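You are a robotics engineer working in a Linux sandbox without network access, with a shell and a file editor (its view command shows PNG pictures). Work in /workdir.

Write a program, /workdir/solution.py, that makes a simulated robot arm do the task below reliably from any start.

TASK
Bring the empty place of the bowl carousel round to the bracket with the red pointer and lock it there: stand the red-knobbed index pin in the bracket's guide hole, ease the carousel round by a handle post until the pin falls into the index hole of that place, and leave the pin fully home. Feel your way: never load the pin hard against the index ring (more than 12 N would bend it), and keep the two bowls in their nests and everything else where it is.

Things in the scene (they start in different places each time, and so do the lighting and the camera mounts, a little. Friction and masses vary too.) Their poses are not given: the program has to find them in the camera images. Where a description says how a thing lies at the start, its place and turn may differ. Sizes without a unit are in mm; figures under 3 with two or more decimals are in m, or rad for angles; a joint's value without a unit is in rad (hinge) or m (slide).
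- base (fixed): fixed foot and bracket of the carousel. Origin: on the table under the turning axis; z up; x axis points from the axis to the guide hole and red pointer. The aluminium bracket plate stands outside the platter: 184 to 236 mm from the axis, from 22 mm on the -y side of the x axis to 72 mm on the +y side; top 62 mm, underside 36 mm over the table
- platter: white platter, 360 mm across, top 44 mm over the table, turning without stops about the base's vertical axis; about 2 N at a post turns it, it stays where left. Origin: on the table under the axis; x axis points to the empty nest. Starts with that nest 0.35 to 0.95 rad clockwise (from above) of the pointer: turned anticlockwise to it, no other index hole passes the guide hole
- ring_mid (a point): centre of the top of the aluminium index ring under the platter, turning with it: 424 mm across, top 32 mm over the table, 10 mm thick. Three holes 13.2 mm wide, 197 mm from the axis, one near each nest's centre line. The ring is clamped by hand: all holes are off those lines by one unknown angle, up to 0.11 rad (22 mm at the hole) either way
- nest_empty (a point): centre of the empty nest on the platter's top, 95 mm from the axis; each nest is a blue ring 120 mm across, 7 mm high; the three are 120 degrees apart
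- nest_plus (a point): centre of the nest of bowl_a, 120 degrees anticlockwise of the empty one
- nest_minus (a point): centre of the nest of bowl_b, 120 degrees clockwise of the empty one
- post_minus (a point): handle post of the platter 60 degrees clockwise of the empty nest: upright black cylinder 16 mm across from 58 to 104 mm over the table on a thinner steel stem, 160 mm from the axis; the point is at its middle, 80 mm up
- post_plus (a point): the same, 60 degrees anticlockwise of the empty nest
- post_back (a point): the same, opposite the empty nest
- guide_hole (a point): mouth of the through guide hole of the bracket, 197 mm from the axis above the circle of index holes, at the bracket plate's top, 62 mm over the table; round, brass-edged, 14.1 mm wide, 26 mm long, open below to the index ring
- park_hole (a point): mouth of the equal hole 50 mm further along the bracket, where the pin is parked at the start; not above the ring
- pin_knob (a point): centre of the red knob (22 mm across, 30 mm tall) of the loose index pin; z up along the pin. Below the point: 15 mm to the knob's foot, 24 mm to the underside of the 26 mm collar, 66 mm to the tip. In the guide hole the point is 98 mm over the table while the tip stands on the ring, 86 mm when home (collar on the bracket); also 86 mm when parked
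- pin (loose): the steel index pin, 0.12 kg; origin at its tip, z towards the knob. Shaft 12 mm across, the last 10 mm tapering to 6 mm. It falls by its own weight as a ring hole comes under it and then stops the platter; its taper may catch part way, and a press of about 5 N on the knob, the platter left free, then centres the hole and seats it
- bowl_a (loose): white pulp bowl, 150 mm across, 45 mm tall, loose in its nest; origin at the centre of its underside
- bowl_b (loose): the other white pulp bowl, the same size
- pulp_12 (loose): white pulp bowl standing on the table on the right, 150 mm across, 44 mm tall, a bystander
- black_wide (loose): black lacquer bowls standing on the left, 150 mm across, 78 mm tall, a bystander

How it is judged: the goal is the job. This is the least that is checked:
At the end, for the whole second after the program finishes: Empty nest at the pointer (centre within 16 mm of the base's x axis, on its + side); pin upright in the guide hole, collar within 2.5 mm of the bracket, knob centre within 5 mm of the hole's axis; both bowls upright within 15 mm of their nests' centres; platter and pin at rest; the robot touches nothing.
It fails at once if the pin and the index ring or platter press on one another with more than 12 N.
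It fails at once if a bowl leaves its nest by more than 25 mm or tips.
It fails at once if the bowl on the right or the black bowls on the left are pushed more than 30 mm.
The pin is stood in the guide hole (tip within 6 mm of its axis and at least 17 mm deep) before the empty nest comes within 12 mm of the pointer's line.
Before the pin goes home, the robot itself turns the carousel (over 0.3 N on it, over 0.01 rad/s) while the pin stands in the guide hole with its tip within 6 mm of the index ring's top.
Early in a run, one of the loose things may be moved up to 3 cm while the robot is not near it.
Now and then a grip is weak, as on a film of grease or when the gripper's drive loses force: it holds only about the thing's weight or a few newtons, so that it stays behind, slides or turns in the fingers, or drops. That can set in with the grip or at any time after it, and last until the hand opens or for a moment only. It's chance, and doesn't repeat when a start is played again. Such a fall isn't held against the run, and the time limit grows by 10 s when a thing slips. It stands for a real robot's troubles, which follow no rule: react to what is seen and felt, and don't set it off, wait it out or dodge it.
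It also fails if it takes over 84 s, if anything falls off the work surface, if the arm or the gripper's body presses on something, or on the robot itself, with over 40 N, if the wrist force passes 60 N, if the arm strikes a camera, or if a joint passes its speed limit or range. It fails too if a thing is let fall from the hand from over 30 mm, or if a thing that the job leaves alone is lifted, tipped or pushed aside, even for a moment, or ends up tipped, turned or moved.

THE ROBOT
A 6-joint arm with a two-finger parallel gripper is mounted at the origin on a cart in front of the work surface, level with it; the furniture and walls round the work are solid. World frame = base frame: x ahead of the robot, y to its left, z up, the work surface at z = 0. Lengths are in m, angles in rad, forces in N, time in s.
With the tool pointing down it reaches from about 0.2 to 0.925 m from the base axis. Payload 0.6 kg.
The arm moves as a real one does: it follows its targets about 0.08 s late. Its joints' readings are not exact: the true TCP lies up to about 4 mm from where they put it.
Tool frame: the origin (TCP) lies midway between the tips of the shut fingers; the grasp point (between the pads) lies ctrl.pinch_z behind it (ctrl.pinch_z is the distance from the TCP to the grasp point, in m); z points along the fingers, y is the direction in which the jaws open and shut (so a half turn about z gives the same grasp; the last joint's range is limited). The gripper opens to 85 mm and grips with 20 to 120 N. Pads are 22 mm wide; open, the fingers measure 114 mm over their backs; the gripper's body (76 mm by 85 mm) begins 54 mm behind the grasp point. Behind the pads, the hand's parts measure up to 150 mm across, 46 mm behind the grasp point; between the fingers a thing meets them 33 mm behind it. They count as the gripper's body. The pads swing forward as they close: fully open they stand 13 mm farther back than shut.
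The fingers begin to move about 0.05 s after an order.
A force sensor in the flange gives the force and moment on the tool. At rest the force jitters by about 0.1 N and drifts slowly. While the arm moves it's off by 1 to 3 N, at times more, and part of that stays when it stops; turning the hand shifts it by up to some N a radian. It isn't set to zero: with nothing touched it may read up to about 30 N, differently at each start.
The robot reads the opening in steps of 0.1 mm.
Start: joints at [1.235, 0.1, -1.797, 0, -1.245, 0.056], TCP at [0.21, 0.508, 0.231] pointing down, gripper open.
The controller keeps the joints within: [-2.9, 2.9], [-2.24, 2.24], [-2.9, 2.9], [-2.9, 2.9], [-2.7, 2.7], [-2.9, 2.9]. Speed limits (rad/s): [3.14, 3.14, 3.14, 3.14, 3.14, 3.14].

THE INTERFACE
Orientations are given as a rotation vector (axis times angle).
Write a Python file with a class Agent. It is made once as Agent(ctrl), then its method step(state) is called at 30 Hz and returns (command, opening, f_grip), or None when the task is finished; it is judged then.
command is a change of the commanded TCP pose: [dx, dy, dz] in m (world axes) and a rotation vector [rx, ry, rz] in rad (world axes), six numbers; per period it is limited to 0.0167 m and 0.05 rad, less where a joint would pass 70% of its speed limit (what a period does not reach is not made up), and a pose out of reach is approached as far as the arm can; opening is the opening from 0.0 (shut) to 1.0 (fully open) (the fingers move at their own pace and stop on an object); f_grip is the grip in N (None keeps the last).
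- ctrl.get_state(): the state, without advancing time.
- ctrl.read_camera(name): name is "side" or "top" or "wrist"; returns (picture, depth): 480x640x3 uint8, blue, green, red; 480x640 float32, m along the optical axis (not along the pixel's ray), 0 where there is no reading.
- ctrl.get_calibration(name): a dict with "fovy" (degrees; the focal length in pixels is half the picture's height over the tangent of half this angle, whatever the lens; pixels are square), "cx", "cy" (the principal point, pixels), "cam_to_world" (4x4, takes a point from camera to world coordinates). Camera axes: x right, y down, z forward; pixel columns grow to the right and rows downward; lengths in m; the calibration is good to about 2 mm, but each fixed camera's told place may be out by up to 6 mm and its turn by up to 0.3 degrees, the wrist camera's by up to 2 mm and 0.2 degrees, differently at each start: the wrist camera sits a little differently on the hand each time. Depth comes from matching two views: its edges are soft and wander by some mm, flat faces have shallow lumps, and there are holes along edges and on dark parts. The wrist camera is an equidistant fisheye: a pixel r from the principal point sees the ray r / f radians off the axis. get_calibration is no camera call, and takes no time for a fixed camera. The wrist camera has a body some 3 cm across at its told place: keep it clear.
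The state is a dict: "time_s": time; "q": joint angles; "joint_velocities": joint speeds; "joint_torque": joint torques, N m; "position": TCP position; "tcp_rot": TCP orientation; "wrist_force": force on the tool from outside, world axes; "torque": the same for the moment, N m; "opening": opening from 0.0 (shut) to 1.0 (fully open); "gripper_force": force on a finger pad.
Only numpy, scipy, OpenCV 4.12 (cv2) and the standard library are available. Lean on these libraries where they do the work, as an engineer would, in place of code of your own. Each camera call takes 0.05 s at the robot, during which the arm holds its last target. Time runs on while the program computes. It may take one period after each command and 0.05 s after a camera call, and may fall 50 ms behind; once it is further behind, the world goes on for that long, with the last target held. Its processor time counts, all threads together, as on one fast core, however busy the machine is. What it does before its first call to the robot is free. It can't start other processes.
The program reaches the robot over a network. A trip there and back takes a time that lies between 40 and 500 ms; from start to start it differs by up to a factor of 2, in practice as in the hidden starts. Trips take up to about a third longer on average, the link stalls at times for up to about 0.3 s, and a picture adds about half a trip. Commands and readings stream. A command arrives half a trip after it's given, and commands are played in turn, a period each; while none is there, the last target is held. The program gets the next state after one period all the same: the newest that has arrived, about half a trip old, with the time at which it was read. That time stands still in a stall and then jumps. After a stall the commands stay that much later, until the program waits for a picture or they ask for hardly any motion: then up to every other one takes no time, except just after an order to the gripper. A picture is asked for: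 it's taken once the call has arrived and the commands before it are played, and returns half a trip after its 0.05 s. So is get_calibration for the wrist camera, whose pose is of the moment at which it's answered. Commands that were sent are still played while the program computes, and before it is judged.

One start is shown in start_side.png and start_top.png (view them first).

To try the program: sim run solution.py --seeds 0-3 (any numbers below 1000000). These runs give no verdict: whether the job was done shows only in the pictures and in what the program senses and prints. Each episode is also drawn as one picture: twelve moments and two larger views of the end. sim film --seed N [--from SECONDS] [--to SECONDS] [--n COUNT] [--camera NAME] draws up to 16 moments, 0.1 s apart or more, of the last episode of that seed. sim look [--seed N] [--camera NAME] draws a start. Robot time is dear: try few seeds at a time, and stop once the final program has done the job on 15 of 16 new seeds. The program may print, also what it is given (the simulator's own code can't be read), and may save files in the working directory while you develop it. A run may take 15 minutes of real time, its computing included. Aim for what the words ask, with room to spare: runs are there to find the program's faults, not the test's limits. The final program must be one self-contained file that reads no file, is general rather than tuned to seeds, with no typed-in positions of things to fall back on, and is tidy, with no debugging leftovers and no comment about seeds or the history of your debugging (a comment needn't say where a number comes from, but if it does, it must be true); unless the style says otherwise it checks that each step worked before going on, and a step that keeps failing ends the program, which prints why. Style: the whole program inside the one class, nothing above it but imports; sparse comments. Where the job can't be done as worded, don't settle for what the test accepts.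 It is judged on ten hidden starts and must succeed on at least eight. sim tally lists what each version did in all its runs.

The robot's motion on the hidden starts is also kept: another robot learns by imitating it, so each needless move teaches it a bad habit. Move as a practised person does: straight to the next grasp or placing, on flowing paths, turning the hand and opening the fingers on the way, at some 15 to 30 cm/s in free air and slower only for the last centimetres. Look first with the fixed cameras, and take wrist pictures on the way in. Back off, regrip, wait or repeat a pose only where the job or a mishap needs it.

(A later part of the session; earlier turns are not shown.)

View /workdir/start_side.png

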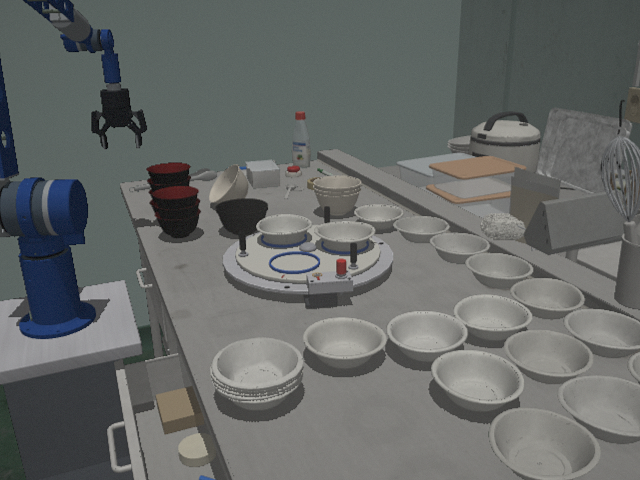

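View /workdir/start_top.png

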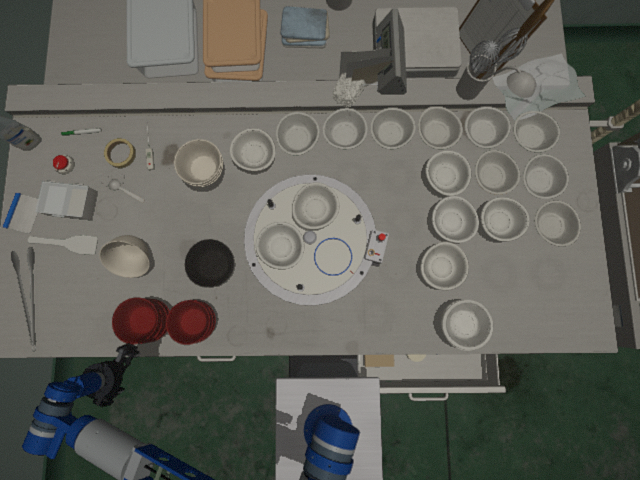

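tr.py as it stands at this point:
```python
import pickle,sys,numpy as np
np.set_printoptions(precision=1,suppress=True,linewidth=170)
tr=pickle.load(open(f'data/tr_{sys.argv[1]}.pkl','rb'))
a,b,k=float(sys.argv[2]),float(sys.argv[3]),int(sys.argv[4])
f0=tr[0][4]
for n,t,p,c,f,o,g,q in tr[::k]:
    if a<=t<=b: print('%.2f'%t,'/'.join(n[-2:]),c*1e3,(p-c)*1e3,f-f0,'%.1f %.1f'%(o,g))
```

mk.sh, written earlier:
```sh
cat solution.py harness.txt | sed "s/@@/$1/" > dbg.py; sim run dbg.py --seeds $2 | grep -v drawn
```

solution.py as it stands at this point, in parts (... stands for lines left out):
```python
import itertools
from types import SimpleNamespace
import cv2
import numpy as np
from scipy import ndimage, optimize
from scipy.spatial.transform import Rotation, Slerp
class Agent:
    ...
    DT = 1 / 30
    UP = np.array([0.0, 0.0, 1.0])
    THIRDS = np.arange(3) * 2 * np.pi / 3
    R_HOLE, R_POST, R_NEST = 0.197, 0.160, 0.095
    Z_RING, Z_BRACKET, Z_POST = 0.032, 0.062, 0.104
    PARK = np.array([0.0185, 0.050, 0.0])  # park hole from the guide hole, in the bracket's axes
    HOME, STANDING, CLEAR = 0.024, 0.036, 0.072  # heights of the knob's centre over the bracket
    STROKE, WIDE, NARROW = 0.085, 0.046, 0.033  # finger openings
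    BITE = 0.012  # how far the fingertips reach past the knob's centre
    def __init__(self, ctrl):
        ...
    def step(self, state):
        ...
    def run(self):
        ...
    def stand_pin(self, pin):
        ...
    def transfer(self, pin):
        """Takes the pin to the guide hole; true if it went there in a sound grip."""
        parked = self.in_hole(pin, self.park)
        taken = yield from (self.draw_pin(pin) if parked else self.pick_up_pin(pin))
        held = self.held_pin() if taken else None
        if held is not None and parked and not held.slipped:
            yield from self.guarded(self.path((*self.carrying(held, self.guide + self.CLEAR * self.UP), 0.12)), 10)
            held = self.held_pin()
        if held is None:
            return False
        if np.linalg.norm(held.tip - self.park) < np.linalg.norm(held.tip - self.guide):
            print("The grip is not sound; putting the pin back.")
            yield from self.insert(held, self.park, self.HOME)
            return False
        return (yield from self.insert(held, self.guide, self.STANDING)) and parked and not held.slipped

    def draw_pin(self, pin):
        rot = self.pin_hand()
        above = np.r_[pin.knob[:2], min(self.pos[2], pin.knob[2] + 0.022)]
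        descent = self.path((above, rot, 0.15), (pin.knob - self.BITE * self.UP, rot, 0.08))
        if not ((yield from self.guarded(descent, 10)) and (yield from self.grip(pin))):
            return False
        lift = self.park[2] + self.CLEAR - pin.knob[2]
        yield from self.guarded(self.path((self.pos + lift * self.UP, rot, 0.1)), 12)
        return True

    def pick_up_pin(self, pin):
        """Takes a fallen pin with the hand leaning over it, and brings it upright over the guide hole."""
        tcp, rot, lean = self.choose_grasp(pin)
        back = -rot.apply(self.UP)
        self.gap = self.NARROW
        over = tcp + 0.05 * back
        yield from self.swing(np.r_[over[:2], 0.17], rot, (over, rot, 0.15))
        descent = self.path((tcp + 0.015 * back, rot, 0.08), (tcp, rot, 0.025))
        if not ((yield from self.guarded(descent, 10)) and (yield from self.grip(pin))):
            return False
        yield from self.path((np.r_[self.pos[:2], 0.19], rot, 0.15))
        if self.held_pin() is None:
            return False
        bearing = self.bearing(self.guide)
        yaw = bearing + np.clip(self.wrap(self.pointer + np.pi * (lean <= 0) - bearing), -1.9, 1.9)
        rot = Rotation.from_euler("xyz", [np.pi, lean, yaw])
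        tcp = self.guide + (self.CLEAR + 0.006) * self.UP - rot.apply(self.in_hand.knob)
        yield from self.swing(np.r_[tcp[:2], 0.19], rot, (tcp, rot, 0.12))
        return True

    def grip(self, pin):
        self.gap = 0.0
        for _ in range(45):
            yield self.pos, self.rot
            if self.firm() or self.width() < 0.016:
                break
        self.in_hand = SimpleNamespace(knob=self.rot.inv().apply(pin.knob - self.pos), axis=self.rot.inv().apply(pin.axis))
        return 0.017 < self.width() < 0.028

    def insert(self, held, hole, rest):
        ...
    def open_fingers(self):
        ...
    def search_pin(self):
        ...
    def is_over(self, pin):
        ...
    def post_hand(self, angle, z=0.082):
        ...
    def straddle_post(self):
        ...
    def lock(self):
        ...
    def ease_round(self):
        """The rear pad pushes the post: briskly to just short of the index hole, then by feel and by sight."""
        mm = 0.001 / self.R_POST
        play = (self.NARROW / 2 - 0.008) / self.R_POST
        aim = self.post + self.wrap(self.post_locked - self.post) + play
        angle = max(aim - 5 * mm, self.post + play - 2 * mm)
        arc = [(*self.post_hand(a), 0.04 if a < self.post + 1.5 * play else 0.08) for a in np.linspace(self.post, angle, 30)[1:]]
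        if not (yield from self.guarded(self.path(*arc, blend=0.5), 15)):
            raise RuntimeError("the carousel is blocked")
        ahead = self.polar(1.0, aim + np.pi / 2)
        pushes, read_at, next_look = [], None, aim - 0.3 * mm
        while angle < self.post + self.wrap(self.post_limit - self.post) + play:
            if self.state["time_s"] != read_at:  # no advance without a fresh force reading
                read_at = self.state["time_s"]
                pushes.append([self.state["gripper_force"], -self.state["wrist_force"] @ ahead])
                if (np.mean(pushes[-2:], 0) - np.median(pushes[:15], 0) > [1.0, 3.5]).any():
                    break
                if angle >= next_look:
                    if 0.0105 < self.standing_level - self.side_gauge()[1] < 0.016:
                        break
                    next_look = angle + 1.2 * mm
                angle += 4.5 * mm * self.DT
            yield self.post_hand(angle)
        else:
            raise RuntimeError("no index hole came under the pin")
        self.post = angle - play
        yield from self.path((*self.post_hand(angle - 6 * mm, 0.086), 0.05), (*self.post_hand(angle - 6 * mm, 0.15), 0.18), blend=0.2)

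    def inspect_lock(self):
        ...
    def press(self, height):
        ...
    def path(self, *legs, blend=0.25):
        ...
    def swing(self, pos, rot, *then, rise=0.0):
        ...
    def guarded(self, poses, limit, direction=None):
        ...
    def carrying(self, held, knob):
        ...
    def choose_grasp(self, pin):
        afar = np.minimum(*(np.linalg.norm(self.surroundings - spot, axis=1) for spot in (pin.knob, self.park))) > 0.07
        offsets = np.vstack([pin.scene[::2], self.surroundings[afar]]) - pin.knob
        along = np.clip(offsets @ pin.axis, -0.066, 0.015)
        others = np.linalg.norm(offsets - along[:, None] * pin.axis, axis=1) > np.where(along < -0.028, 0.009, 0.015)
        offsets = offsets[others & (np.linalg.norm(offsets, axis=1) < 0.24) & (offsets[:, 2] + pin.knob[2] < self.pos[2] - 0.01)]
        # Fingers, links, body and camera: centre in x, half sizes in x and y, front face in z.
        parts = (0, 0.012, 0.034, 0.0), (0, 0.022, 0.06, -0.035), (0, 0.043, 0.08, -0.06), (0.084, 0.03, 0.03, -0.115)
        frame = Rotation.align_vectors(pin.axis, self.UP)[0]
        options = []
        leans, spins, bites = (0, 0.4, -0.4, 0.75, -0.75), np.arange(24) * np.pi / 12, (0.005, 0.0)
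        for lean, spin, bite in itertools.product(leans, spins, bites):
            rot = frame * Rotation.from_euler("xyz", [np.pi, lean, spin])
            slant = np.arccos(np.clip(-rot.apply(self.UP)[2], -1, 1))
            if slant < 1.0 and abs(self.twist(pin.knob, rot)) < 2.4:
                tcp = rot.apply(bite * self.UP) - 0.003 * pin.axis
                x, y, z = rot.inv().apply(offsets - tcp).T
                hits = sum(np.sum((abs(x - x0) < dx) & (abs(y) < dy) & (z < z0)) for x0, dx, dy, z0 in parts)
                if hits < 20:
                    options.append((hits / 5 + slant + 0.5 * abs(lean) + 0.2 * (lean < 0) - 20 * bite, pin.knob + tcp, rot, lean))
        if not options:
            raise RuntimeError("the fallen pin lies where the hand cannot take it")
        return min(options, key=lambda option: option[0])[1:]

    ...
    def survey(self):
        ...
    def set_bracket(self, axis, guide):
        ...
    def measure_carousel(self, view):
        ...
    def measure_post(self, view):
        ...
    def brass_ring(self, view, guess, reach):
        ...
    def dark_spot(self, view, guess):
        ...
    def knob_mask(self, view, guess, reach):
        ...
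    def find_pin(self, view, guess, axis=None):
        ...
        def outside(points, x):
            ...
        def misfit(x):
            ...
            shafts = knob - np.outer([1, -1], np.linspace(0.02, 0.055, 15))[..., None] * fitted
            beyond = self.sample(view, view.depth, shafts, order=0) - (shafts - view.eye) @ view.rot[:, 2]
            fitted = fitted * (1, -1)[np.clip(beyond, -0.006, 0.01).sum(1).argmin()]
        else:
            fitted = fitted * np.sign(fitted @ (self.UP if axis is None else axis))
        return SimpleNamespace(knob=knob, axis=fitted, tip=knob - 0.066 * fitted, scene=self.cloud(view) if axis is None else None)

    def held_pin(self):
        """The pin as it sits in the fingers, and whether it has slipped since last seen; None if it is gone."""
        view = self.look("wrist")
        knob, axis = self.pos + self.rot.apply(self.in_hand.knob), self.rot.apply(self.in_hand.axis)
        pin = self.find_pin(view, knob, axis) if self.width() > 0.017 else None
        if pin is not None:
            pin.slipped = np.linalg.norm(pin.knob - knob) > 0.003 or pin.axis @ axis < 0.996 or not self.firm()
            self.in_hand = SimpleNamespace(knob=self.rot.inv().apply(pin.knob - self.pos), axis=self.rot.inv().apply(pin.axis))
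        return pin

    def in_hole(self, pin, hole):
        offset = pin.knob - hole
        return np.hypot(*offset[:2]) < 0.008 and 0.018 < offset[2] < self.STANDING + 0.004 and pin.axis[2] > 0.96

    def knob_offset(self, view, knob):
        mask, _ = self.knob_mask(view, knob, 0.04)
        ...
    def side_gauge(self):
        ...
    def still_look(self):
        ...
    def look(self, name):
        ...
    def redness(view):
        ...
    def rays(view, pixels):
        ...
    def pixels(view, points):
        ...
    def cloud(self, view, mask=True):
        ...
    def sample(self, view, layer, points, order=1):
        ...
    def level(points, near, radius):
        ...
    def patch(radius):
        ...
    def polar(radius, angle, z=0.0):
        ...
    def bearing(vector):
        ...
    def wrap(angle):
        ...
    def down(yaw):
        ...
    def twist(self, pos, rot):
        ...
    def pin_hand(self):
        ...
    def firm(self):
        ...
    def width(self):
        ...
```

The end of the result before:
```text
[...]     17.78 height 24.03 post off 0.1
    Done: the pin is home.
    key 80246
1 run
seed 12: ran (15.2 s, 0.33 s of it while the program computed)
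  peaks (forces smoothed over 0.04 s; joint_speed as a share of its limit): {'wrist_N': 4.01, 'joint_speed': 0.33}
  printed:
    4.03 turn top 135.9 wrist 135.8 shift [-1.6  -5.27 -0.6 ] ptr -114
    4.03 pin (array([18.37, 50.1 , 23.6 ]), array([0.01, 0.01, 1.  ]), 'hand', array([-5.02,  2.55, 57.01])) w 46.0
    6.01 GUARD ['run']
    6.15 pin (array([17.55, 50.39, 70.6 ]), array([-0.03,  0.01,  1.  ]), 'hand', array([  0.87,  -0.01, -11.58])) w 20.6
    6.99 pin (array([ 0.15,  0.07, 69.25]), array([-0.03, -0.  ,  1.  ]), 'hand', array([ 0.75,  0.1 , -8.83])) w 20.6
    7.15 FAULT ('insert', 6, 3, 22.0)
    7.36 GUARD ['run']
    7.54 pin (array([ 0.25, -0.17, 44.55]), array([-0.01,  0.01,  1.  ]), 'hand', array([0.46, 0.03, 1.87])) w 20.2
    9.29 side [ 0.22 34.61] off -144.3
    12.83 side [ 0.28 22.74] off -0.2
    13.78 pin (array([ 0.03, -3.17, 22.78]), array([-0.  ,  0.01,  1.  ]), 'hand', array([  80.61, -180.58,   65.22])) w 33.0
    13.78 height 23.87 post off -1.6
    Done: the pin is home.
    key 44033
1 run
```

```bash
cd /workdir; python3 tr.py 44033 5.2 7.9 1 | cut -c1-130; python3 tr.py 35296 5.7 9 3 | cut -c1-130
```

```text
5.21 draw_pin/grip [ 482.2 -143.1   73. ] [-0.2  0.4  0.3] [-0.4  0.7  0.2] 44.6 0.0
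5.23 draw_pin/grip [ 482.2 -143.1   73. ] [-0.1  0.4  0.3] [-0.5  0.9  0.5] 41.3 0.0
5.27 draw_pin/grip [ 482.2 -143.1   73. ] [-0.1  0.4  0.3] [-0.3  1.1  0.3] 36.5 0.0
5.31 draw_pin/grip [ 482.2 -143.1   73. ] [-0.1  0.4  0.3] [-0.7  0.8  0.5] 30.3 0.0
5.34 draw_pin/grip [ 482.2 -143.1   73. ] [-0.1  0.4  0.3] [-0.5  1.   0.6] 25.3 0.0
5.38 guarded/guarded [ 482.2 -143.1   73.1] [-0.   0.4  0.3] [-2.3  1.1  7.2] 20.8 32.5
5.40 guarded/guarded [ 482.2 -143.1   73.5] [ 0.1  0.4 -0. ] [-0.4  0.9  2.7] 20.8 31.4
5.44 guarded/guarded [ 482.2 -143.1   74.4] [ 0.1  0.4 -1. ] [-0.9  1.3  1.5] 20.8 31.2
5.47 guarded/guarded [ 482.2 -143.1   76.1] [ 0.1  0.4 -2.6] [-1.2  1.3  1.5] 20.8 31.2
5.50 guarded/guarded [ 482.2 -143.1   78.5] [ 0.1  0.4 -5. ] [-0.8  0.7  1.1] 20.8 31.2
5.54 guarded/guarded [ 482.2 -143.1   81.4] [ 0.1  0.4 -7.9] [-0.6  0.8 -0.7] 20.8 31.1
5.58 guarded/guarded [ 482.2 -143.1   84.7] [ -0.    0.4 -10.9] [-0.1  0.7 -1. ] 20.8 31.0
5.60 guarded/guarded [ 482.2 -143.1   88. ] [ -0.4   0.5 -13.8] [-0.7  0.4 -1.8] 20.8 31.0
5.64 guarded/guarded [ 482.2 -143.1   91.3] [ -0.9   0.6 -15.6] [-0.5  1.4 -2.9] 20.8 31.0
5.67 guarded/guarded [ 482.2 -143.1   94.7] [ -1.    0.6 -16.8] [-0.1  0.6 -3.3] 20.8 31.0
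5.70 guarded/guarded [ 482.2 -143.1   98. ] [ -1.    0.6 -18. ] [-0.1  0.8 -3.3] 20.8 31.0
5.74 guarded/guarded [ 482.2 -143.1  101.3] [ -0.8   0.6 -17.2] [-0.9  1.3 -2.6] 20.8 31.0
5.78 guarded/guarded [ 482.2 -143.1  104.7] [ -0.7   0.6 -16.9] [-0.7  1.3 -1. ] 20.8 31.0
5.81 guarded/guarded [ 482.2 -143.1  108. ] [ -0.3   0.5 -16.6] [-0.8  1.1 -0.8] 20.8 31.0
5.84 guarded/guarded [ 482.2 -143.1  111.3] [ -0.    0.5 -16.2] [ 0.4  0.1 -0.8] 20.8 31.0
5.87 guarded/guarded [ 482.2 -143.1  114.4] [  0.1   0.5 -16.5] [ 0.3 -0.3 -0.4] 20.8 31.0
5.91 guarded/guarded [ 482.2 -143.1  117.1] [  0.3   0.5 -14.8] [-0.2  1.1 -1.7] 20.8 31.0
5.94 guarded/guarded [ 482.2 -143.1  119.1] [  0.3   0.5 -13.4] [ 0.1  1.1 -1.5] 20.8 31.0
5.97 guarded/guarded [ 482.2 -143.1  120.4] [  0.3   0.5 -11.4] [ 0.1  1.1 -1. ] 20.8 31.0
6.01 guarded/guarded [ 482.2 -143.   120.4] [ 0.4  0.4 -8.2] [-0.5  0.5 -1.3] 21.3 14.4
6.18 guarded/guarded [ 481.8 -142.7  120.4] [1.4 0.  1.6] [-0.6  0.8 -0.6] 20.6 33.5
6.22 guarded/guarded [ 481.  -141.9  120.5] [ 2.1 -0.7  1.6] [-0.9  0.7 -1.2] 20.6 33.4
6.25 guarded/guarded [ 479.5 -140.5  120.5] [ 3.6 -2.1  1.6] [-0.5  0.7 -1. ] 20.6 33.5
6.28 guarded/guarded [ 477.4 -138.6  120.6] [ 5.6 -4.   1.4] [-0.9  0.5 -1.2] 20.6 33.5
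6.32 guarded/guarded [ 474.9 -136.2  120.7] [ 8.  -6.2  1.2] [-0.2  0.2 -1.3] 20.6 33.5
6.35 guarded/guarded [ 472.  -133.5  120.8] [10.3 -8.4  0.8] [ 0.3 -0.1 -1.3] 20.6 33.5
6.38 guarded/guarded [ 469.1 -130.8  120.9] [ 12.1 -10.3   0.4] [ 0.5 -0.3 -1.4] 20.6 33.5
6.42 guarded/guarded [ 466.2 -128.1  121. ] [ 13.4 -11.6   0.1] [ 0.6 -0.2 -1.8] 20.6 33.5
6.45 guarded/guarded [ 463.3 -125.3  121.1] [ 14.3 -12.6  -0.2] [ 0.9 -0.3 -1.8] 20.6 33.5
6.48 guarded/guarded [ 460.3 -122.6  121.2] [ 14.8 -13.2  -0.3] [ 1.   0.1 -0.6] 20.6 33.5
6.52 guarded/guarded [ 457.4 -119.9  121.3] [ 14.9 -13.3  -0.4] [-0.3 -0.1 -0.9] 20.6 33.5
6.55 guarded/guarded [ 454.5 -117.1  121.4] [ 14.7 -13.3  -0.4] [-1.5  0.6 -1.4] 20.6 33.5
6.58 guarded/guarded [ 451.6 -114.5  121.5] [ 14.5 -13.1  -0.3] [-0.7 -0.3 -1.3] 20.6 33.5
6.62 guarded/guarded [ 449.  -112.   121.6] [ 14.2 -12.8  -0.2] [ 0.1  0.8 -1. ] 20.6 33.5
6.65 guarded/guarded [ 446.7 -109.9  121.7] [ 13.5 -12.1  -0.1] [-0.4 -0.5  0.2] 20.6 33.5
6.68 guarded/guarded [ 445.  -108.3  121.8] [ 12.3 -10.9   0.1] [-0.8  0.5 -0.1] 20.6 33.5
6.72 guarded/guarded [ 444.  -107.3  121.8] [10.5 -9.1  0.3] [-0.4  0.5  0.6] 20.6 33.5
6.75 guarded/guarded [ 443.5 -106.8  121.8] [ 8.2 -6.9  0.5] [0.  0.9 0.7] 20.6 33.5
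6.78 guarded/guarded [ 443.3 -106.7  121.8] [ 5.8 -4.6  0.6] [-0.6  1.4 -0.1] 20.6 33.5
6.82 guarded/guarded [ 443.3 -106.6  121.8] [ 3.6 -2.5  0.7] [-0.5  0.7 -0.7] 20.6 33.5
6.85 guarded/guarded [ 443.3 -106.6  121.7] [ 1.9 -0.9  0.9] [-0.6  1.7 -0.8] 20.6 33.5
7.03 guarded/guarded [ 443.3 -106.6  121.4] [0.2 1.  1.5] [-0.   0.7 -0.4] 20.6 33.5
7.03 guarded/guarded [ 443.3 -106.6  120.6] [0.2 0.9 2.3] [-0.   0.7 -0.4] 20.6 33.5
7.03 guarded/guarded [ 443.3 -106.5  119.4] [0.2 0.9 3.5] [-0.   0.7 -0.4] 20.6 33.5
7.12 guarded/guarded [ 443.3 -106.5  117.8] [0.1 0.9 4.8] [ 0.   0.9 -0.5] 20.6 33.5
7.15 guarded/guarded [ 443.3 -106.5  116.2] [0.1 0.9 6.4] [-0.1  0.4 -1. ] 20.6 33.5
7.19 guarded/guarded [ 443.3 -106.5  114.5] [0.1 0.9 7.9] [-0.1  0.6 -0.3] 20.6 33.5
7.22 guarded/guarded [ 443.3 -106.5  112.8] [0.2 0.9 9.4] [-0.2  0.6 -0.4] 20.6 33.5
7.26 guarded/guarded [ 443.3 -106.5  111.2] [ 0.5  0.8 10.7] [-0.8  0.5 -0.4] 20.6 33.5
7.29 guarded/guarded [ 443.3 -106.5  109.5] [ 1.   0.7 11.7] [-0.7  0.7 -0.3] 20.6 33.5
7.33 guarded/guarded [ 443.3 -106.5  107.8] [ 1.3  0.7 12.3] [-0.6 -0.   0.1] 20.6 33.5
7.36 insert/open_fingers [ 443.3 -106.5  107.8] [ 1.3  0.6 10.8] [-0.8  0.4  0.6] 21.8 0.6
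7.58 insert/open_fingers [ 443.3 -106.5  107.8] [-0.1  0.6  0.1] [-0.2  0.4 -0.4] 20.2 30.8
7.62 insert/open_fingers [ 443.3 -106.5  107.8] [-0.1  0.6  0. ] [-0.2  0.9 -0.5] 20.2 30.8
7.65 insert/open_fingers [ 443.3 -106.5  107.8] [-0.1  0.6  0. ] [-0.   0.8 -0.5] 20.2 30.8
7.67 insert/open_fingers [ 443.3 -106.5  107.8] [-0.1  0.6  0. ] [-0.3  0.4 -0.4] 20.7 18.8
7.72 guarded/guarded [ 443.3 -106.5  107.9] [-0.1  0.6 -0. ] [-0.3  0.9  0.9] 27.2 0.0
7.74 guarded/guarded [ 443.3 -106.5  108.2] [-0.1  0.6 -0.4] [-0.9  0.4  0.6] 31.0 0.0
7.78 guarded/guarded [ 443.3 -106.5  109.1] [-0.1  0.6 -1.2] [-0.5  0.6  0.8] 32.9 0.0
7.82 guarded/guarded [ 443.3 -106.5  110.7] [-0.1  0.6 -2.8] [-0.3  1.   0.5] 33.0 0.0
7.85 guarded/guarded [ 443.3 -106.4  113.1] [-0.1  0.6 -5.2] [-0.5  0.7  0.3] 33.0 0.0
7.88 guarded/guarded [ 443.6 -106.3  116.1] [-0.4  0.5 -8. ] [0.2 0.7 0.4] 33.0 0.0
5.72 draw_pin/grip [ 471.8 -207.9   70.2] [-0.2  0.7  0.3] [0.2 1.4 0.2] 46.0 0.0
5.81 draw_pin/grip [ 471.8 -207.9   70.2] [-0.1  0.7  0.2] [0.2 1.2 0.5] 34.0 0.0
5.92 guarded/guarded [ 471.8 -207.9   70.3] [0.1 0.6 0.3] [1.1 1.6 2.5] 20.9 31.4
6.02 guarded/guarded [ 471.8 -207.9   73.3] [ 0.1  0.6 -2.7] [0.6 1.5 1.1] 20.9 31.4
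6.12 guarded/guarded [ 471.8 -207.9   81.9] [  0.1   0.6 -11.3] [ 0.6  1.5 -0. ] 20.9 31.4
6.58 guarded/guarded [ 471.6 -208.    85.1] [1.1 0.5 1.6] [ 0.5  1.7 -0.3] 21.7 2.6
6.68 guarded/guarded [ 470.9 -208.4   83.7] [1.8 0.8 3.5] [ 1.   1.4 -0.5] 21.6 3.8
6.78 guarded/guarded [ 470.9 -208.4   80.9] [1.7 0.8 6.1] [1.1 1.3 0.3] 21.6 3.8
6.88 guarded/guarded [ 470.9 -208.4   79.7] [1.2 0.5 5.9] [1.  1.3 0.5] 21.6 4.2
6.94 insert/open_fingers [ 470.9 -208.4   79.7] [0.9 0.4 4.2] [1.1 0.9 1. ] 21.6 4.6
7.09 insert/open_fingers [ 470.9 -208.4   79.7] [0.2 0.6 0.7] [0.7 1.1 0.3] 21.6 4.4
7.18 guarded/guarded [ 470.9 -208.4   79.6] [-0.   0.7  0.5] [0.9 1.4 0.4] 32.0 0.0
7.58 guarded/guarded [ 471.3 -208.2   77.5] [-0.4  0.4  2.6] [0.7 1.2 0.2] 33.0 0.0
7.67 guarded/guarded [ 471.8 -207.9   72.6] [-0.8  0.1  7.6] [0.8 1.3 0.2] 33.0 0.0
7.78 guarded/guarded [ 471.8 -207.9   70.7] [-0.  -0.2  8.1] [1.3 1.  0.9] 33.0 0.0
7.86 draw_pin/grip [ 471.8 -207.9   70.6] [ 0.4 -0.1  4.2] [0.7 1.  0.6] 33.0 0.0
7.97 draw_pin/grip [ 471.8 -207.9   70.6] [-0.3  0.3  0.3] [0.2 0.9 0.1] 33.0 0.0
8.07 draw_pin/grip [ 471.8 -207.9   70.6] [-0.3  0.5  0.2] [0.5 1.2 0.3] 22.2 0.0
8.18 guarded/guarded [ 471.8 -207.9   72. ] [-0.   0.5 -1.1] [0.1 1.3 2.6] 20.8 31.3
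8.27 guarded/guarded [ 471.8 -207.9   79. ] [-0.   0.5 -8.1] [0.3 1.2 2.2] 20.8 31.3
8.38 guarded/guarded [ 471.8 -207.9   88.9] [ -0.6   0.9 -17.2] [ 0.8  1.8 -1.9] 20.8 30.9
8.48 guarded/guarded [ 471.8 -207.9   98.9] [ -0.8   1.  -20. ] [ 1.6  0.5 -1.7] 20.8 30.8
8.56 guarded/guarded [ 471.8 -207.9  108.9] [ -0.5   0.9 -21.9] [ 0.   1.3 -1.8] 20.8 30.9
8.68 guarded/guarded [ 471.8 -207.9  116.5] [  0.2   0.7 -16.8] [ 0.6  1.1 -1.5] 20.8 30.9
8.78 guarded/guarded [ 471.8 -207.9  118.6] [ 0.3  0.7 -8.8] [ 0.3  1.1 -2.5] 20.8 30.9
```

```bash
cd /workdir; python3 - <<'E'
s=open('solution.py').read()
def rep(a,b,n=1):
    global s
    assert s.count(a)==n,(a,s.count(a))
    s=s.replace(a,b)
def between(a,b,new):
    global s
    i=s.index(a); j=s.index(b,i); s=s[:i]+new+s[j:]
between("    def held_pin(","    def in_hole",'''    def held_pin(self, undisturbed=True):
        """The pin as it sits in the fingers, and whether it has slipped since last seen; None if it is gone."""
        squeeze = self.state["gripper_force"]
        view = self.look("wrist")
        knob, axis = self.pos + self.rot.apply(self.in_hand.knob), self.rot.apply(self.in_hand.axis)
        pin = self.find_pin(view, knob, axis) if self.width() > 0.017 else None
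        if pin is not None:
            steady = undisturbed and self.firm() and abs(self.state["gripper_force"] - squeeze) < 1.5
            moved = (knob - pin.knob) @ axis > 0.0015 or np.linalg.norm(knob - pin.knob) > 0.004 or pin.axis @ axis < 0.996
            pin.slipped = moved or not steady
            self.note_hold(pin)
        return pin

    def note_hold(self, pin):
        self.in_hand = SimpleNamespace(knob=self.rot.inv().apply(pin.knob - self.pos), axis=self.rot.inv().apply(pin.axis))

''')
rep('''        self.in_hand = SimpleNamespace(knob=self.rot.inv().apply(pin.knob - self.pos), axis=self.rot.inv().apply(pin.axis))
        return 0.017''','''        self.note_hold(pin)
        return 0.017''')
rep('''        taken = yield from (self.draw_pin(pin) if parked else self.pick_up_pin(pin))
        held = self.held_pin() if taken else None
''','''        held = yield from (self.draw_pin(pin) if parked else self.pick_up_pin(pin))
''')
rep('''            yield from self.guarded(self.path((*self.carrying(held, self.guide + self.CLEAR * self.UP), 0.12)), 10)
            held = self.held_pin()
''','''            across = self.path((*self.carrying(held, self.guide + self.CLEAR * self.UP), 0.12))
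            held = self.held_pin((yield from self.guarded(across, 10)))
''')
rep('''(yield from self.grip(pin))):
            return False''','''(yield from self.grip(pin))):
            return None''',2)
rep('''        yield from self.guarded(self.path((self.pos + lift * self.UP, rot, 0.1)), 12)
        return True
''','''        return self.held_pin((yield from self.guarded(self.path((self.pos + lift * self.UP, rot, 0.1)), 12)))
''')
rep('''        yield from self.path((np.r_[self.pos[:2], 0.19], rot, 0.15))
        if self.held_pin() is None:
            return False
''','''        held = self.held_pin((yield from self.guarded(self.path((tcp + 0.015 * self.UP, rot, 0.08)), 12)))
        if held is None or held.slipped:
            if held is not None:
                yield from self.guarded(self.path((self.pos - (held.knob[2] - pin.knob[2]) * self.UP, rot, 0.03)), 5, self.UP)
            return None
        yield from self.path((np.r_[self.pos[:2], 0.19], rot, 0.2))
''')
rep('''(tcp, rot, 0.12))
        return True
''','''(tcp, rot, 0.12))
        return self.held_pin()
''')
rep('''            held = self.held_pin()
            if held is None:
                return False
            if not free and held.knob[2] - hole[2] < rest + 0.014:
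                break
            wary = True
        else:
            raise RuntimeError("the pin does not go into the hole")
''','''            held, wary = self.held_pin(), True
            if held is None:
                return False
            if held.knob[2] - hole[2] < rest + 0.004:
                break
        else:
            if not entered:
                raise RuntimeError("the pin does not go into the hole")
''')
open('solution.py','w').write(s)
h=open('harness.txt').read()
h=h.replace("n[-2:]==['transfer','guarded']","n[-3:-1]==['transfer','guarded']")
h=h.replace("        super().measure_carousel(v);","        super().measure_carousel(v);s.post_locked-=(s.FAULT[3]/160 if s.FAULT[0]=='early' else 0);")
h=h.replace("s.post_locked)*160-8.5)); return r","""s.post_locked)*160-8.5))
        if s.FAULT[0]=='early' and hasattr(s,'standing_level') and 'e' not in s.t0:
            s.t0['e']=1; s.post_locked+=s.FAULT[3]/160; return r[0],s.standing_level-.012
        return r""")
open('harness.txt','w').write(h)
E
sh mk.sh "('transit',4,999,21.85)" 9; sh mk.sh "('transit',8,14,45)" 10;  sh mk.sh "('transit',10,999,21.85)" 13; sh mk.sh "('early',0,0,1.5)" 2
```

```text
seed 9: ran (18.98 s, 0.37 s of it while the program computed)
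  peaks (forces smoothed over 0.04 s; joint_speed as a share of its limit): {'wrist_N': 4.04, 'joint_speed': 0.38}
  printed:
    3.77 turn top 61.2 wrist 61.4 shift [-8.19 -4.38 -1.58] ptr -145
    3.77 pin (array([18.27, 50.05, 23.81]), array([ 0.  , -0.02,  1.  ]), 'hand', array([-8.96,  2.1 , 57.77])) w 46.0
    6.05 pin (array([18.48, 50.07, 72.1 ]), array([-0.02, -0.  ,  1.  ]), 'hand', array([ -0.19,   0.09, -12.1 ])) w 20.8
    6.15 FAULT ('transit', 4, 999, 21.85)
    6.32 GUARD ['run']
    6.48 pin (array([12.26, 33.28, 68.81]), array([-0.01, -0.01,  1.  ]), 'hand', array([-0.17,  0.18, -8.85])) w 21.8
    The grip is not sound; putting the pin back.
    7.40 pin (array([18.98, 49.88, 26.06]), array([-0.02, -0.01,  1.  ]), 'hand', array([-0.66,  0.23, 34.1 ])) w 21.8
    The pin may have slipped; looking for it.
    7.75 pin (array([18.5 , 49.3 , 23.52]), array([-0.01,  0.01,  1.  ]), 'hand', array([-0.41, -0.48, 36.64])) w 33.0
    9.72 pin (array([18.03, 49.62, 72.55]), array([-0.01, -0.01,  1.  ]), 'hand', array([  0.55,   0.13, -12.55])) w 20.8
    10.59 pin (array([-0.08, -0.1 , 72.  ]), array([-0.01, -0.  ,  1.  ]), 'hand', array([  0.6 ,   0.01, -12.55])) w 20.8
    13.76 side [-0.45 35.31] off -69.9
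    16.43 side [ 0.11 23.15] off -0.2
    17.56 pin (array([-0.52, -1.49, 24.2 ]), array([0.02, 0.  , 1.  ]), 'hand', array([  61.28, -170.03,   63.8 ])) w 33.0
    17.56 height 23.99 post off -0.5
    Done: the pin is home.
    key 53022
1 run
seed 10: ran (11.95 s, 0.42 s of it while the program computed)
  peaks (forces smoothed over 0.04 s; joint_speed as a share of its limit): {'wrist_N': 2.29, 'joint_speed': 0.24}
  printed:
    4.32 turn top 127.4 wrist 127.8 shift [-3.43 -4.69 -3.41] ptr -132
    4.32 pin (array([18.1 , 50.25, 23.6 ]), array([0.02, 0.01, 1.  ]), 'hand', array([-4.97,  2.63, 59.8 ])) w 46.0
    7.05 pin (array([17.99, 50.12, 72.46]), array([-0.  ,  0.01,  1.  ]), 'hand', array([  0.06,  -0.16, -12.46])) w 20.9
    7.28 FAULT ('transit', 8, 14, 45)
    7.45 GUARD ['run']
    7.64 pin (array([ 6.32, 16.07, 65.2 ]), array([-0.02, -0.13,  0.99]), 'hand', array([-0.48, -2.16, -5.49])) w 45.0
    The pin may have slipped; looking for it.
    9.21 pin (array([ 39.32, -85.67, -49.88]), array([-0.32,  0.94, -0.07]), 'hand', array([-67.09, -68.86, 113.39])) w 33.0
    10.46 pin (array([ 40.08, -85.98, -51.25]), array([-0.29,  0.95, -0.06]), 'hand', array([ -0.82,  -0.03, 142.66])) w 33.0
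    Stopped: the fallen pin lies where the hand cannot take it
    key 35296
1 run
seed 13: ran (16.07 s, 0.43 s of it while the program computed)
  peaks (forces smoothed over 0.04 s; joint_speed as a share of its limit): {'wrist_N': 4.25, 'joint_speed': 0.36}
  printed:
    4.06 turn top 53.7 wrist 54.2 shift [-5.39 -3.75 -0.99] ptr -144
    4.06 pin (array([18.29, 49.68, 23.77]), array([0.01, 0.01, 1.  ]), 'hand', array([-6.32,  1.72, 57.22])) w 46.0
    6.28 pin (array([18.23, 49.49, 72.08]), array([-0.01,  0.01,  1.  ]), 'hand', array([ -0.01,  -0.2 , -12.08])) w 20.8
    6.57 FAULT ('transit', 10, 999, 21.85)
    6.71 GUARD ['run']
    6.97 pin (array([ 5.18, 13.91, 71.96]), array([-0.03, -0.  ,  1.  ]), 'hand', array([ -0.06,  -0.1 , -12.02])) w 21.8
    7.78 pin (array([-0.02, -0.15, 51.82]), array([ 0.01, -0.01,  1.  ]), 'hand', array([-0.1 , -0.25,  8.12])) w 21.8
    8.28 pin (array([ 0.81, -1.39, 34.94]), array([-0.  , -0.01,  1.  ]), 'hand', array([-1.34, -1.28, 19.18])) w 21.8
    The pin may have slipped; looking for it.
    8.64 pin (array([ 0.68, -1.16, 35.68]), array([ 0.01, -0.02,  1.  ]), 'hand', array([-1.14, -1.1 , 18.45])) w 33.0
    10.60 side [ 0.83 35.06] off -62.7
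    13.22 side [-0.92 24.59] off -0.2
    13.76 side [ 0.68 23.72] off 1.0
    14.63 pin (array([ 0.39, -2.46, 22.29]), array([ 0.01, -0.  ,  1.  ]), 'hand', array([  60.38, -170.44,   65.71])) w 33.0
    14.63 height 23.90 post off -0.7
    Done: the pin is home.
    key 27444
1 run
seed 2: ran (19.22 s, 0.38 s of it while the program computed)
  peaks (forces smoothed over 0.04 s; joint_speed as a share of its limit): {'wrist_N': 3.61, 'joint_speed': 0.36}
  printed:
    3.57 turn top 155.2 wrist 153.3 shift [-8.82 -3.66 -2.9 ] ptr -142
    3.57 pin (array([18.05, 49.98, 23.91]), array([-0.  , -0.01,  1.  ]), 'hand', array([-9.64,  0.52, 58.99])) w 46.0
    5.93 pin (array([18.  , 50.06, 72.32]), array([0., 0., 1.]), 'hand', array([  0.07,   0.06, -12.32])) w 20.8
    6.78 pin (array([ 0.04,  0.04, 72.07]), array([-0.01,  0.01,  1.  ]), 'hand', array([  0.05,   0.11, -12.39])) w 20.8
    9.41 side [ 0.81 33.35] off -161.8
    13.22 side [ 4.3  34.15] off -0.2
    14.10 pin (array([-0.64, -2.9 , 34.32]), array([-0.01, -0.07,  1.  ]), 'hand', array([  75.  , -177.56,   53.68])) w 33.0
    14.10 height 35.75 post off -3.0
    17.79 pin (array([-0.94, -0.22, 22.79]), array([-0.01,  0.01,  1.  ]), 'hand', array([  74.23, -176.84,   65.21])) w 33.0
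    17.79 height 23.93 post off -1.7
    Done: the pin is home.
    key 4069
1 run
```

```bash
cd /workdir; python3 - <<'E'
s=open('solution.py').read()
def rep(a,b,n=1):
    global s
    assert s.count(a)==n,(a,s.count(a))
    s=s.replace(a,b)
rep("(0, 0.4, -0.4, 0.75, -0.75)","(0, 0.4, -0.4, 0.75, -0.75, 1.0, -1.0, -1.2)")
rep("hits / 5 + slant + 0.5 * abs(lean) + 0.2 * (lean < 0) - 20 * bite","hits / 5 + slant + 1.2 * abs(lean) + 0.2 * (lean < 0) - 20 * bite")
rep('''                if (np.mean(pushes[-2:], 0) - np.median(pushes[:15], 0) > [1.0, 3.5]).any():
''','''                drag = np.maximum(np.median(pushes[:15], 0), [1.1, -np.inf])
                if (np.mean(pushes[-2:], 0) - drag > [1.0, 3.5]).any():
''')
open('solution.py','w').write(s)
h=open('harness.txt').read()
h=h.replace("        r=super().choose_grasp(p);","        import pickle; pickle.dump((p,s.surroundings,s.park,s.pos),open('/workdir/data/scene.pkl','wb'))\n        r=super().choose_grasp(p);")
open('harness.txt','w').write(h)
E
sh mk.sh "('transit',8,14,45)" 10; sh mk.sh "('early',0,0,0.9)" 2
```

```text
seed 10: ran (23.99 s, 0.51 s of it while the program computed)
  peaks (forces smoothed over 0.04 s; joint_speed as a share of its limit): {'wrist_N': 9.68, 'joint_speed': 0.35}
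  printed:
    4.32 turn top 127.4 wrist 127.9 shift [-3.41 -4.73 -3.41] ptr -132
    4.32 pin (array([18.09, 50.2 , 23.6 ]), array([0.02, 0.01, 1.  ]), 'hand', array([-4.97,  2.63, 59.8 ])) w 46.0
    7.07 pin (array([18.  , 50.09, 72.5 ]), array([ 0.01, -0.  ,  1.  ]), 'hand', array([  0.05,  -0.14, -12.5 ])) w 20.9
    7.29 FAULT ('transit', 8, 14, 45)
    7.47 GUARD ['run']
    7.65 pin (array([ 6.87, 17.47, 65.33]), array([-0.04, -0.11,  0.99]), 'hand', array([-0.51, -0.6 , -5.65])) w 44.9
    The grip is not sound; putting the pin back.
    8.51 GUARD ['run']
    The pin may have slipped; looking for it.
    9.28 pin (array([18.42, 49.65, 24.09]), array([0.05, 0.01, 1.  ]), 'hand', array([-1.29, 20.22, 39.96])) w 33.0
    10.77 GUARD ['run']
    10.96 pin (array([17.61, 49.96, 31.8 ]), array([ 0.  , -0.03,  1.  ]), 'hand', array([ 0.87,  0.02, -4.71])) w 21.4
    The grip is not sound; putting the pin back.
    The pin may have slipped; looking for it.
    12.14 pin (array([17.87, 50.58, 24.25]), array([ 0.01, -0.01,  1.  ]), 'hand', array([ 1.66,  0.34, -2.97])) w 33.0
    13.90 pin (array([18.03, 50.4 , 71.51]), array([0.01, 0.02, 1.  ]), 'hand', array([ -0.21,  -0.11, -11.51])) w 20.8
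    14.78 pin (array([ 0.01,  0.12, 71.97]), array([-0.,  0.,  1.]), 'hand', array([ -0.17,   0.01, -11.48])) w 20.8
    17.64 side [ 0.56 33.36] off -136.4
    21.14 side [ 3.74 33.36] off -0.2
    21.58 side [ 1.3  22.31] off 1.0
    22.55 pin (array([-0.15, -0.37, 23.14]), array([ 0.03, -0.01,  1.  ]), 'hand', array([  75.1 , -177.66,   64.86])) w 33.0
    22.55 height 24.08 post off -0.2
    Done: the pin is home.
    key 35296
1 run
seed 2: ran (15.58 s, 0.3 s of it while the program computed)
  peaks (forces smoothed over 0.04 s; joint_speed as a share of its limit): {'wrist_N': 3.66, 'joint_speed': 0.36}
  printed:
    3.58 turn top 155.2 wrist 153.8 shift [-8.78 -3.69 -2.82] ptr -142
    3.58 pin (array([18.04, 49.98, 23.93]), array([ 0.  , -0.01,  1.  ]), 'hand', array([-9.58,  0.56, 58.89])) w 46.0
    5.97 pin (array([18.13, 50.09, 72.31]), array([-0.01,  0.01,  1.  ]), 'hand', array([ -0.05,   0.14, -12.31])) w 20.8
    6.81 pin (array([ 0.01,  0.02, 71.87]), array([-0.03,  0.01,  1.  ]), 'hand', array([ -0.05,   0.16, -12.18])) w 20.8
    9.45 side [ 0.68 33.48] off -162.3
    13.30 side [ 4.27 34.17] off -0.2
    14.17 pin (array([-0.74, -0.71, 22.05]), array([-0.02, -0.01,  1.  ]), 'hand', array([  73.74, -176.9 ,   65.95])) w 33.0
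    14.17 height 23.67 post off -1.8
    Done: the pin is home.
    key 4069
1 run
```

```bash
cd /workdir; cat >> harness.txt <<'E'
    def transfer(s,pin):
        if s.FAULT[0]=='place' and 'p' not in s.t0:
            held=yield from s.draw_pin(pin)
            if held is None or held.slipped: s.gap=.033; return False
            s.t0['p']=1
            R=Rotation.from_euler('z',s.pointer); p=s.axis+R.apply(s.FAULT[1]); d=R.apply(s.FAULT[2])
            rot=Rotation.from_rotvec(np.cross(s.UP,d)*.35)*s.rot
            yield from s.path((s.pos+.05*s.UP,s.rot,.2),(np.r_[p[:2],.18],rot,.2),(p+.056*s.UP,rot,.1))
            s.gap=.05
            yield from s.wait(25)
            return False
        return (yield from super().transfer(pin))
    def wait(s,n):
        for _ in range(n): yield s.pos,s.rot
    def press(s,h):
        s.P('press'); yield from super().press(h); s.P('pressed')
E
sh mk.sh "('early',0,0,1.2)" 2; sh mk.sh "('place',(.27,-.13,0),(-.3,.95,0),0)" 10;  sh mk.sh "('place',(.165,-.05,.044),(-1,0,0),0)" 14
```

```text
seed 2: ran (19.51 s, 0.35 s of it while the program computed)
  peaks (forces smoothed over 0.04 s; joint_speed as a share of its limit): {'wrist_N': 3.61, 'joint_speed': 0.36}
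  printed:
    3.58 turn top 155.2 wrist 153.5 shift [-8.78 -3.69 -2.82] ptr -142
    3.58 pin (array([18.04, 49.98, 23.93]), array([ 0.  , -0.01,  1.  ]), 'hand', array([-9.58,  0.56, 58.89])) w 46.0
    5.93 pin (array([18.07, 50.04, 72.22]), array([-0.,  0.,  1.]), 'hand', array([ -0.01,   0.07, -12.22])) w 20.8
    6.77 pin (array([ 0.01,  0.12, 72.08]), array([0., 0., 1.]), 'hand', array([  0.02,   0.18, -12.3 ])) w 20.8
    9.41 side [ 0.87 33.46] off -162.0
    13.27 side [ 4.37 34.25] off -0.2
    14.15 pin (array([-0.62, -2.94, 33.46]), array([-0.03, -0.09,  1.  ]), 'hand', array([  75.35, -177.83,   54.54])) w 33.0
    14.15 height 35.37 post off -3.2
    17.18 side [ 1.11 22.44] off -0.2
    18.10 pin (array([-0.87, -0.54, 22.4 ]), array([-0.,  0.,  1.]), 'hand', array([  74.64, -177.19,   65.6 ])) w 33.0
    18.10 height 23.85 post off -1.6
    Done: the pin is home.
    key 4069
1 run
seed 10: ran (14.33 s, 0.51 s of it while the program computed)
  peaks (forces smoothed over 0.04 s; joint_speed as a share of its limit): {'wrist_N': 2.72, 'joint_speed': 0.26}
  printed:
    4.32 turn top 127.4 wrist 127.8 shift [-3.43 -4.69 -3.41] ptr -132
    4.32 pin (array([18.1 , 50.25, 23.6 ]), array([0.02, 0.01, 1.  ]), 'hand', array([-4.97,  2.63, 59.8 ])) w 46.0
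    7.05 pin (array([17.99, 50.12, 72.46]), array([0.  , 0.01, 1.  ]), 'hand', array([  0.06,  -0.16, -12.46])) w 20.9
    The pin may have slipped; looking for it.
    10.84 pin (array([  24.17, -110.32,  -49.7 ]), array([-0.26,  0.96, -0.07]), 'hand', array([60.51, 11.73, 29.64])) w 41.8
    12.78 pin (array([  22.75, -111.39,  -50.56]), array([-0.25,  0.97, -0.06]), 'hand', array([  0.96,  -1.5 , 141.97])) w 33.0
    Stopped: the fallen pin lies where the hand cannot take it
    key 35296
1 run
seed 14: ran (26.99 s, 0.69 s of it while the program computed)
  peaks (forces smoothed over 0.04 s; joint_speed as a share of its limit): {'wrist_N': 5.05, 'joint_speed': 0.63}
  printed:
    3.83 turn top 92.4 wrist 92.3 shift [-0.65 -8.23 -1.4 ] ptr -132
    3.83 pin (array([18.31, 49.87, 23.71]), array([0., 0., 1.]), 'hand', array([-4.87,  6.73, 57.69])) w 46.0
    6.12 pin (array([18.12, 49.84, 71.89]), array([-0.  , -0.01,  1.  ]), 'hand', array([  0.17,  -0.1 , -11.89])) w 20.8
    The pin may have slipped; looking for it.
    9.05 pin (array([-54.34, -44.4 ,   0.28]), array([-0.92,  0.32,  0.23]), 'hand', array([33.61, -6.46, 27.83])) w 40.5
    10.53 pin (array([-48.72, -20.05,  -2.58]), array([-0.97,  0.21,  0.13]), 'hand', array([ 3.18, 24.78, 91.99])) w 33.0
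    10.53 grasp lean -1.0 z [-0.29 -0.32 -0.9 ] twist 0.5939423368525278
    14.01 pin (array([-50.35, -19.96,  13.27]), array([-0.96,  0.23,  0.14]), 'hand', array([ 3.6 , -0.19, -3.1 ])) w 20.1
    17.21 pin (array([-0.08, -0.  , 77.92]), array([-0.01,  0.01,  1.  ]), 'hand', array([ 3.58, -0.19, -2.99])) w 20.1
    The pin may have slipped; looking for it.
    18.68 pin (array([-0.34, -0.82, 34.75]), array([-0.01,  0.01,  1.  ]), 'hand', array([ 1.03, -1.  , -0.95])) w 33.0
    21.05 side [ 1.36 35.37] off -100.8
    24.09 side [ 4.1 35.1] off -0.2
    24.53 side [ 1.14 23.85] off 1.0
    25.54 pin (array([ 0.04, -1.72, 23.01]), array([ 0.06, -0.03,  1.  ]), 'hand', array([  78.19, -179.45,   64.99])) w 33.0
    25.54 height 23.80 post off -0.6
    Done: the pin is home.
    key 66425
1 run
```

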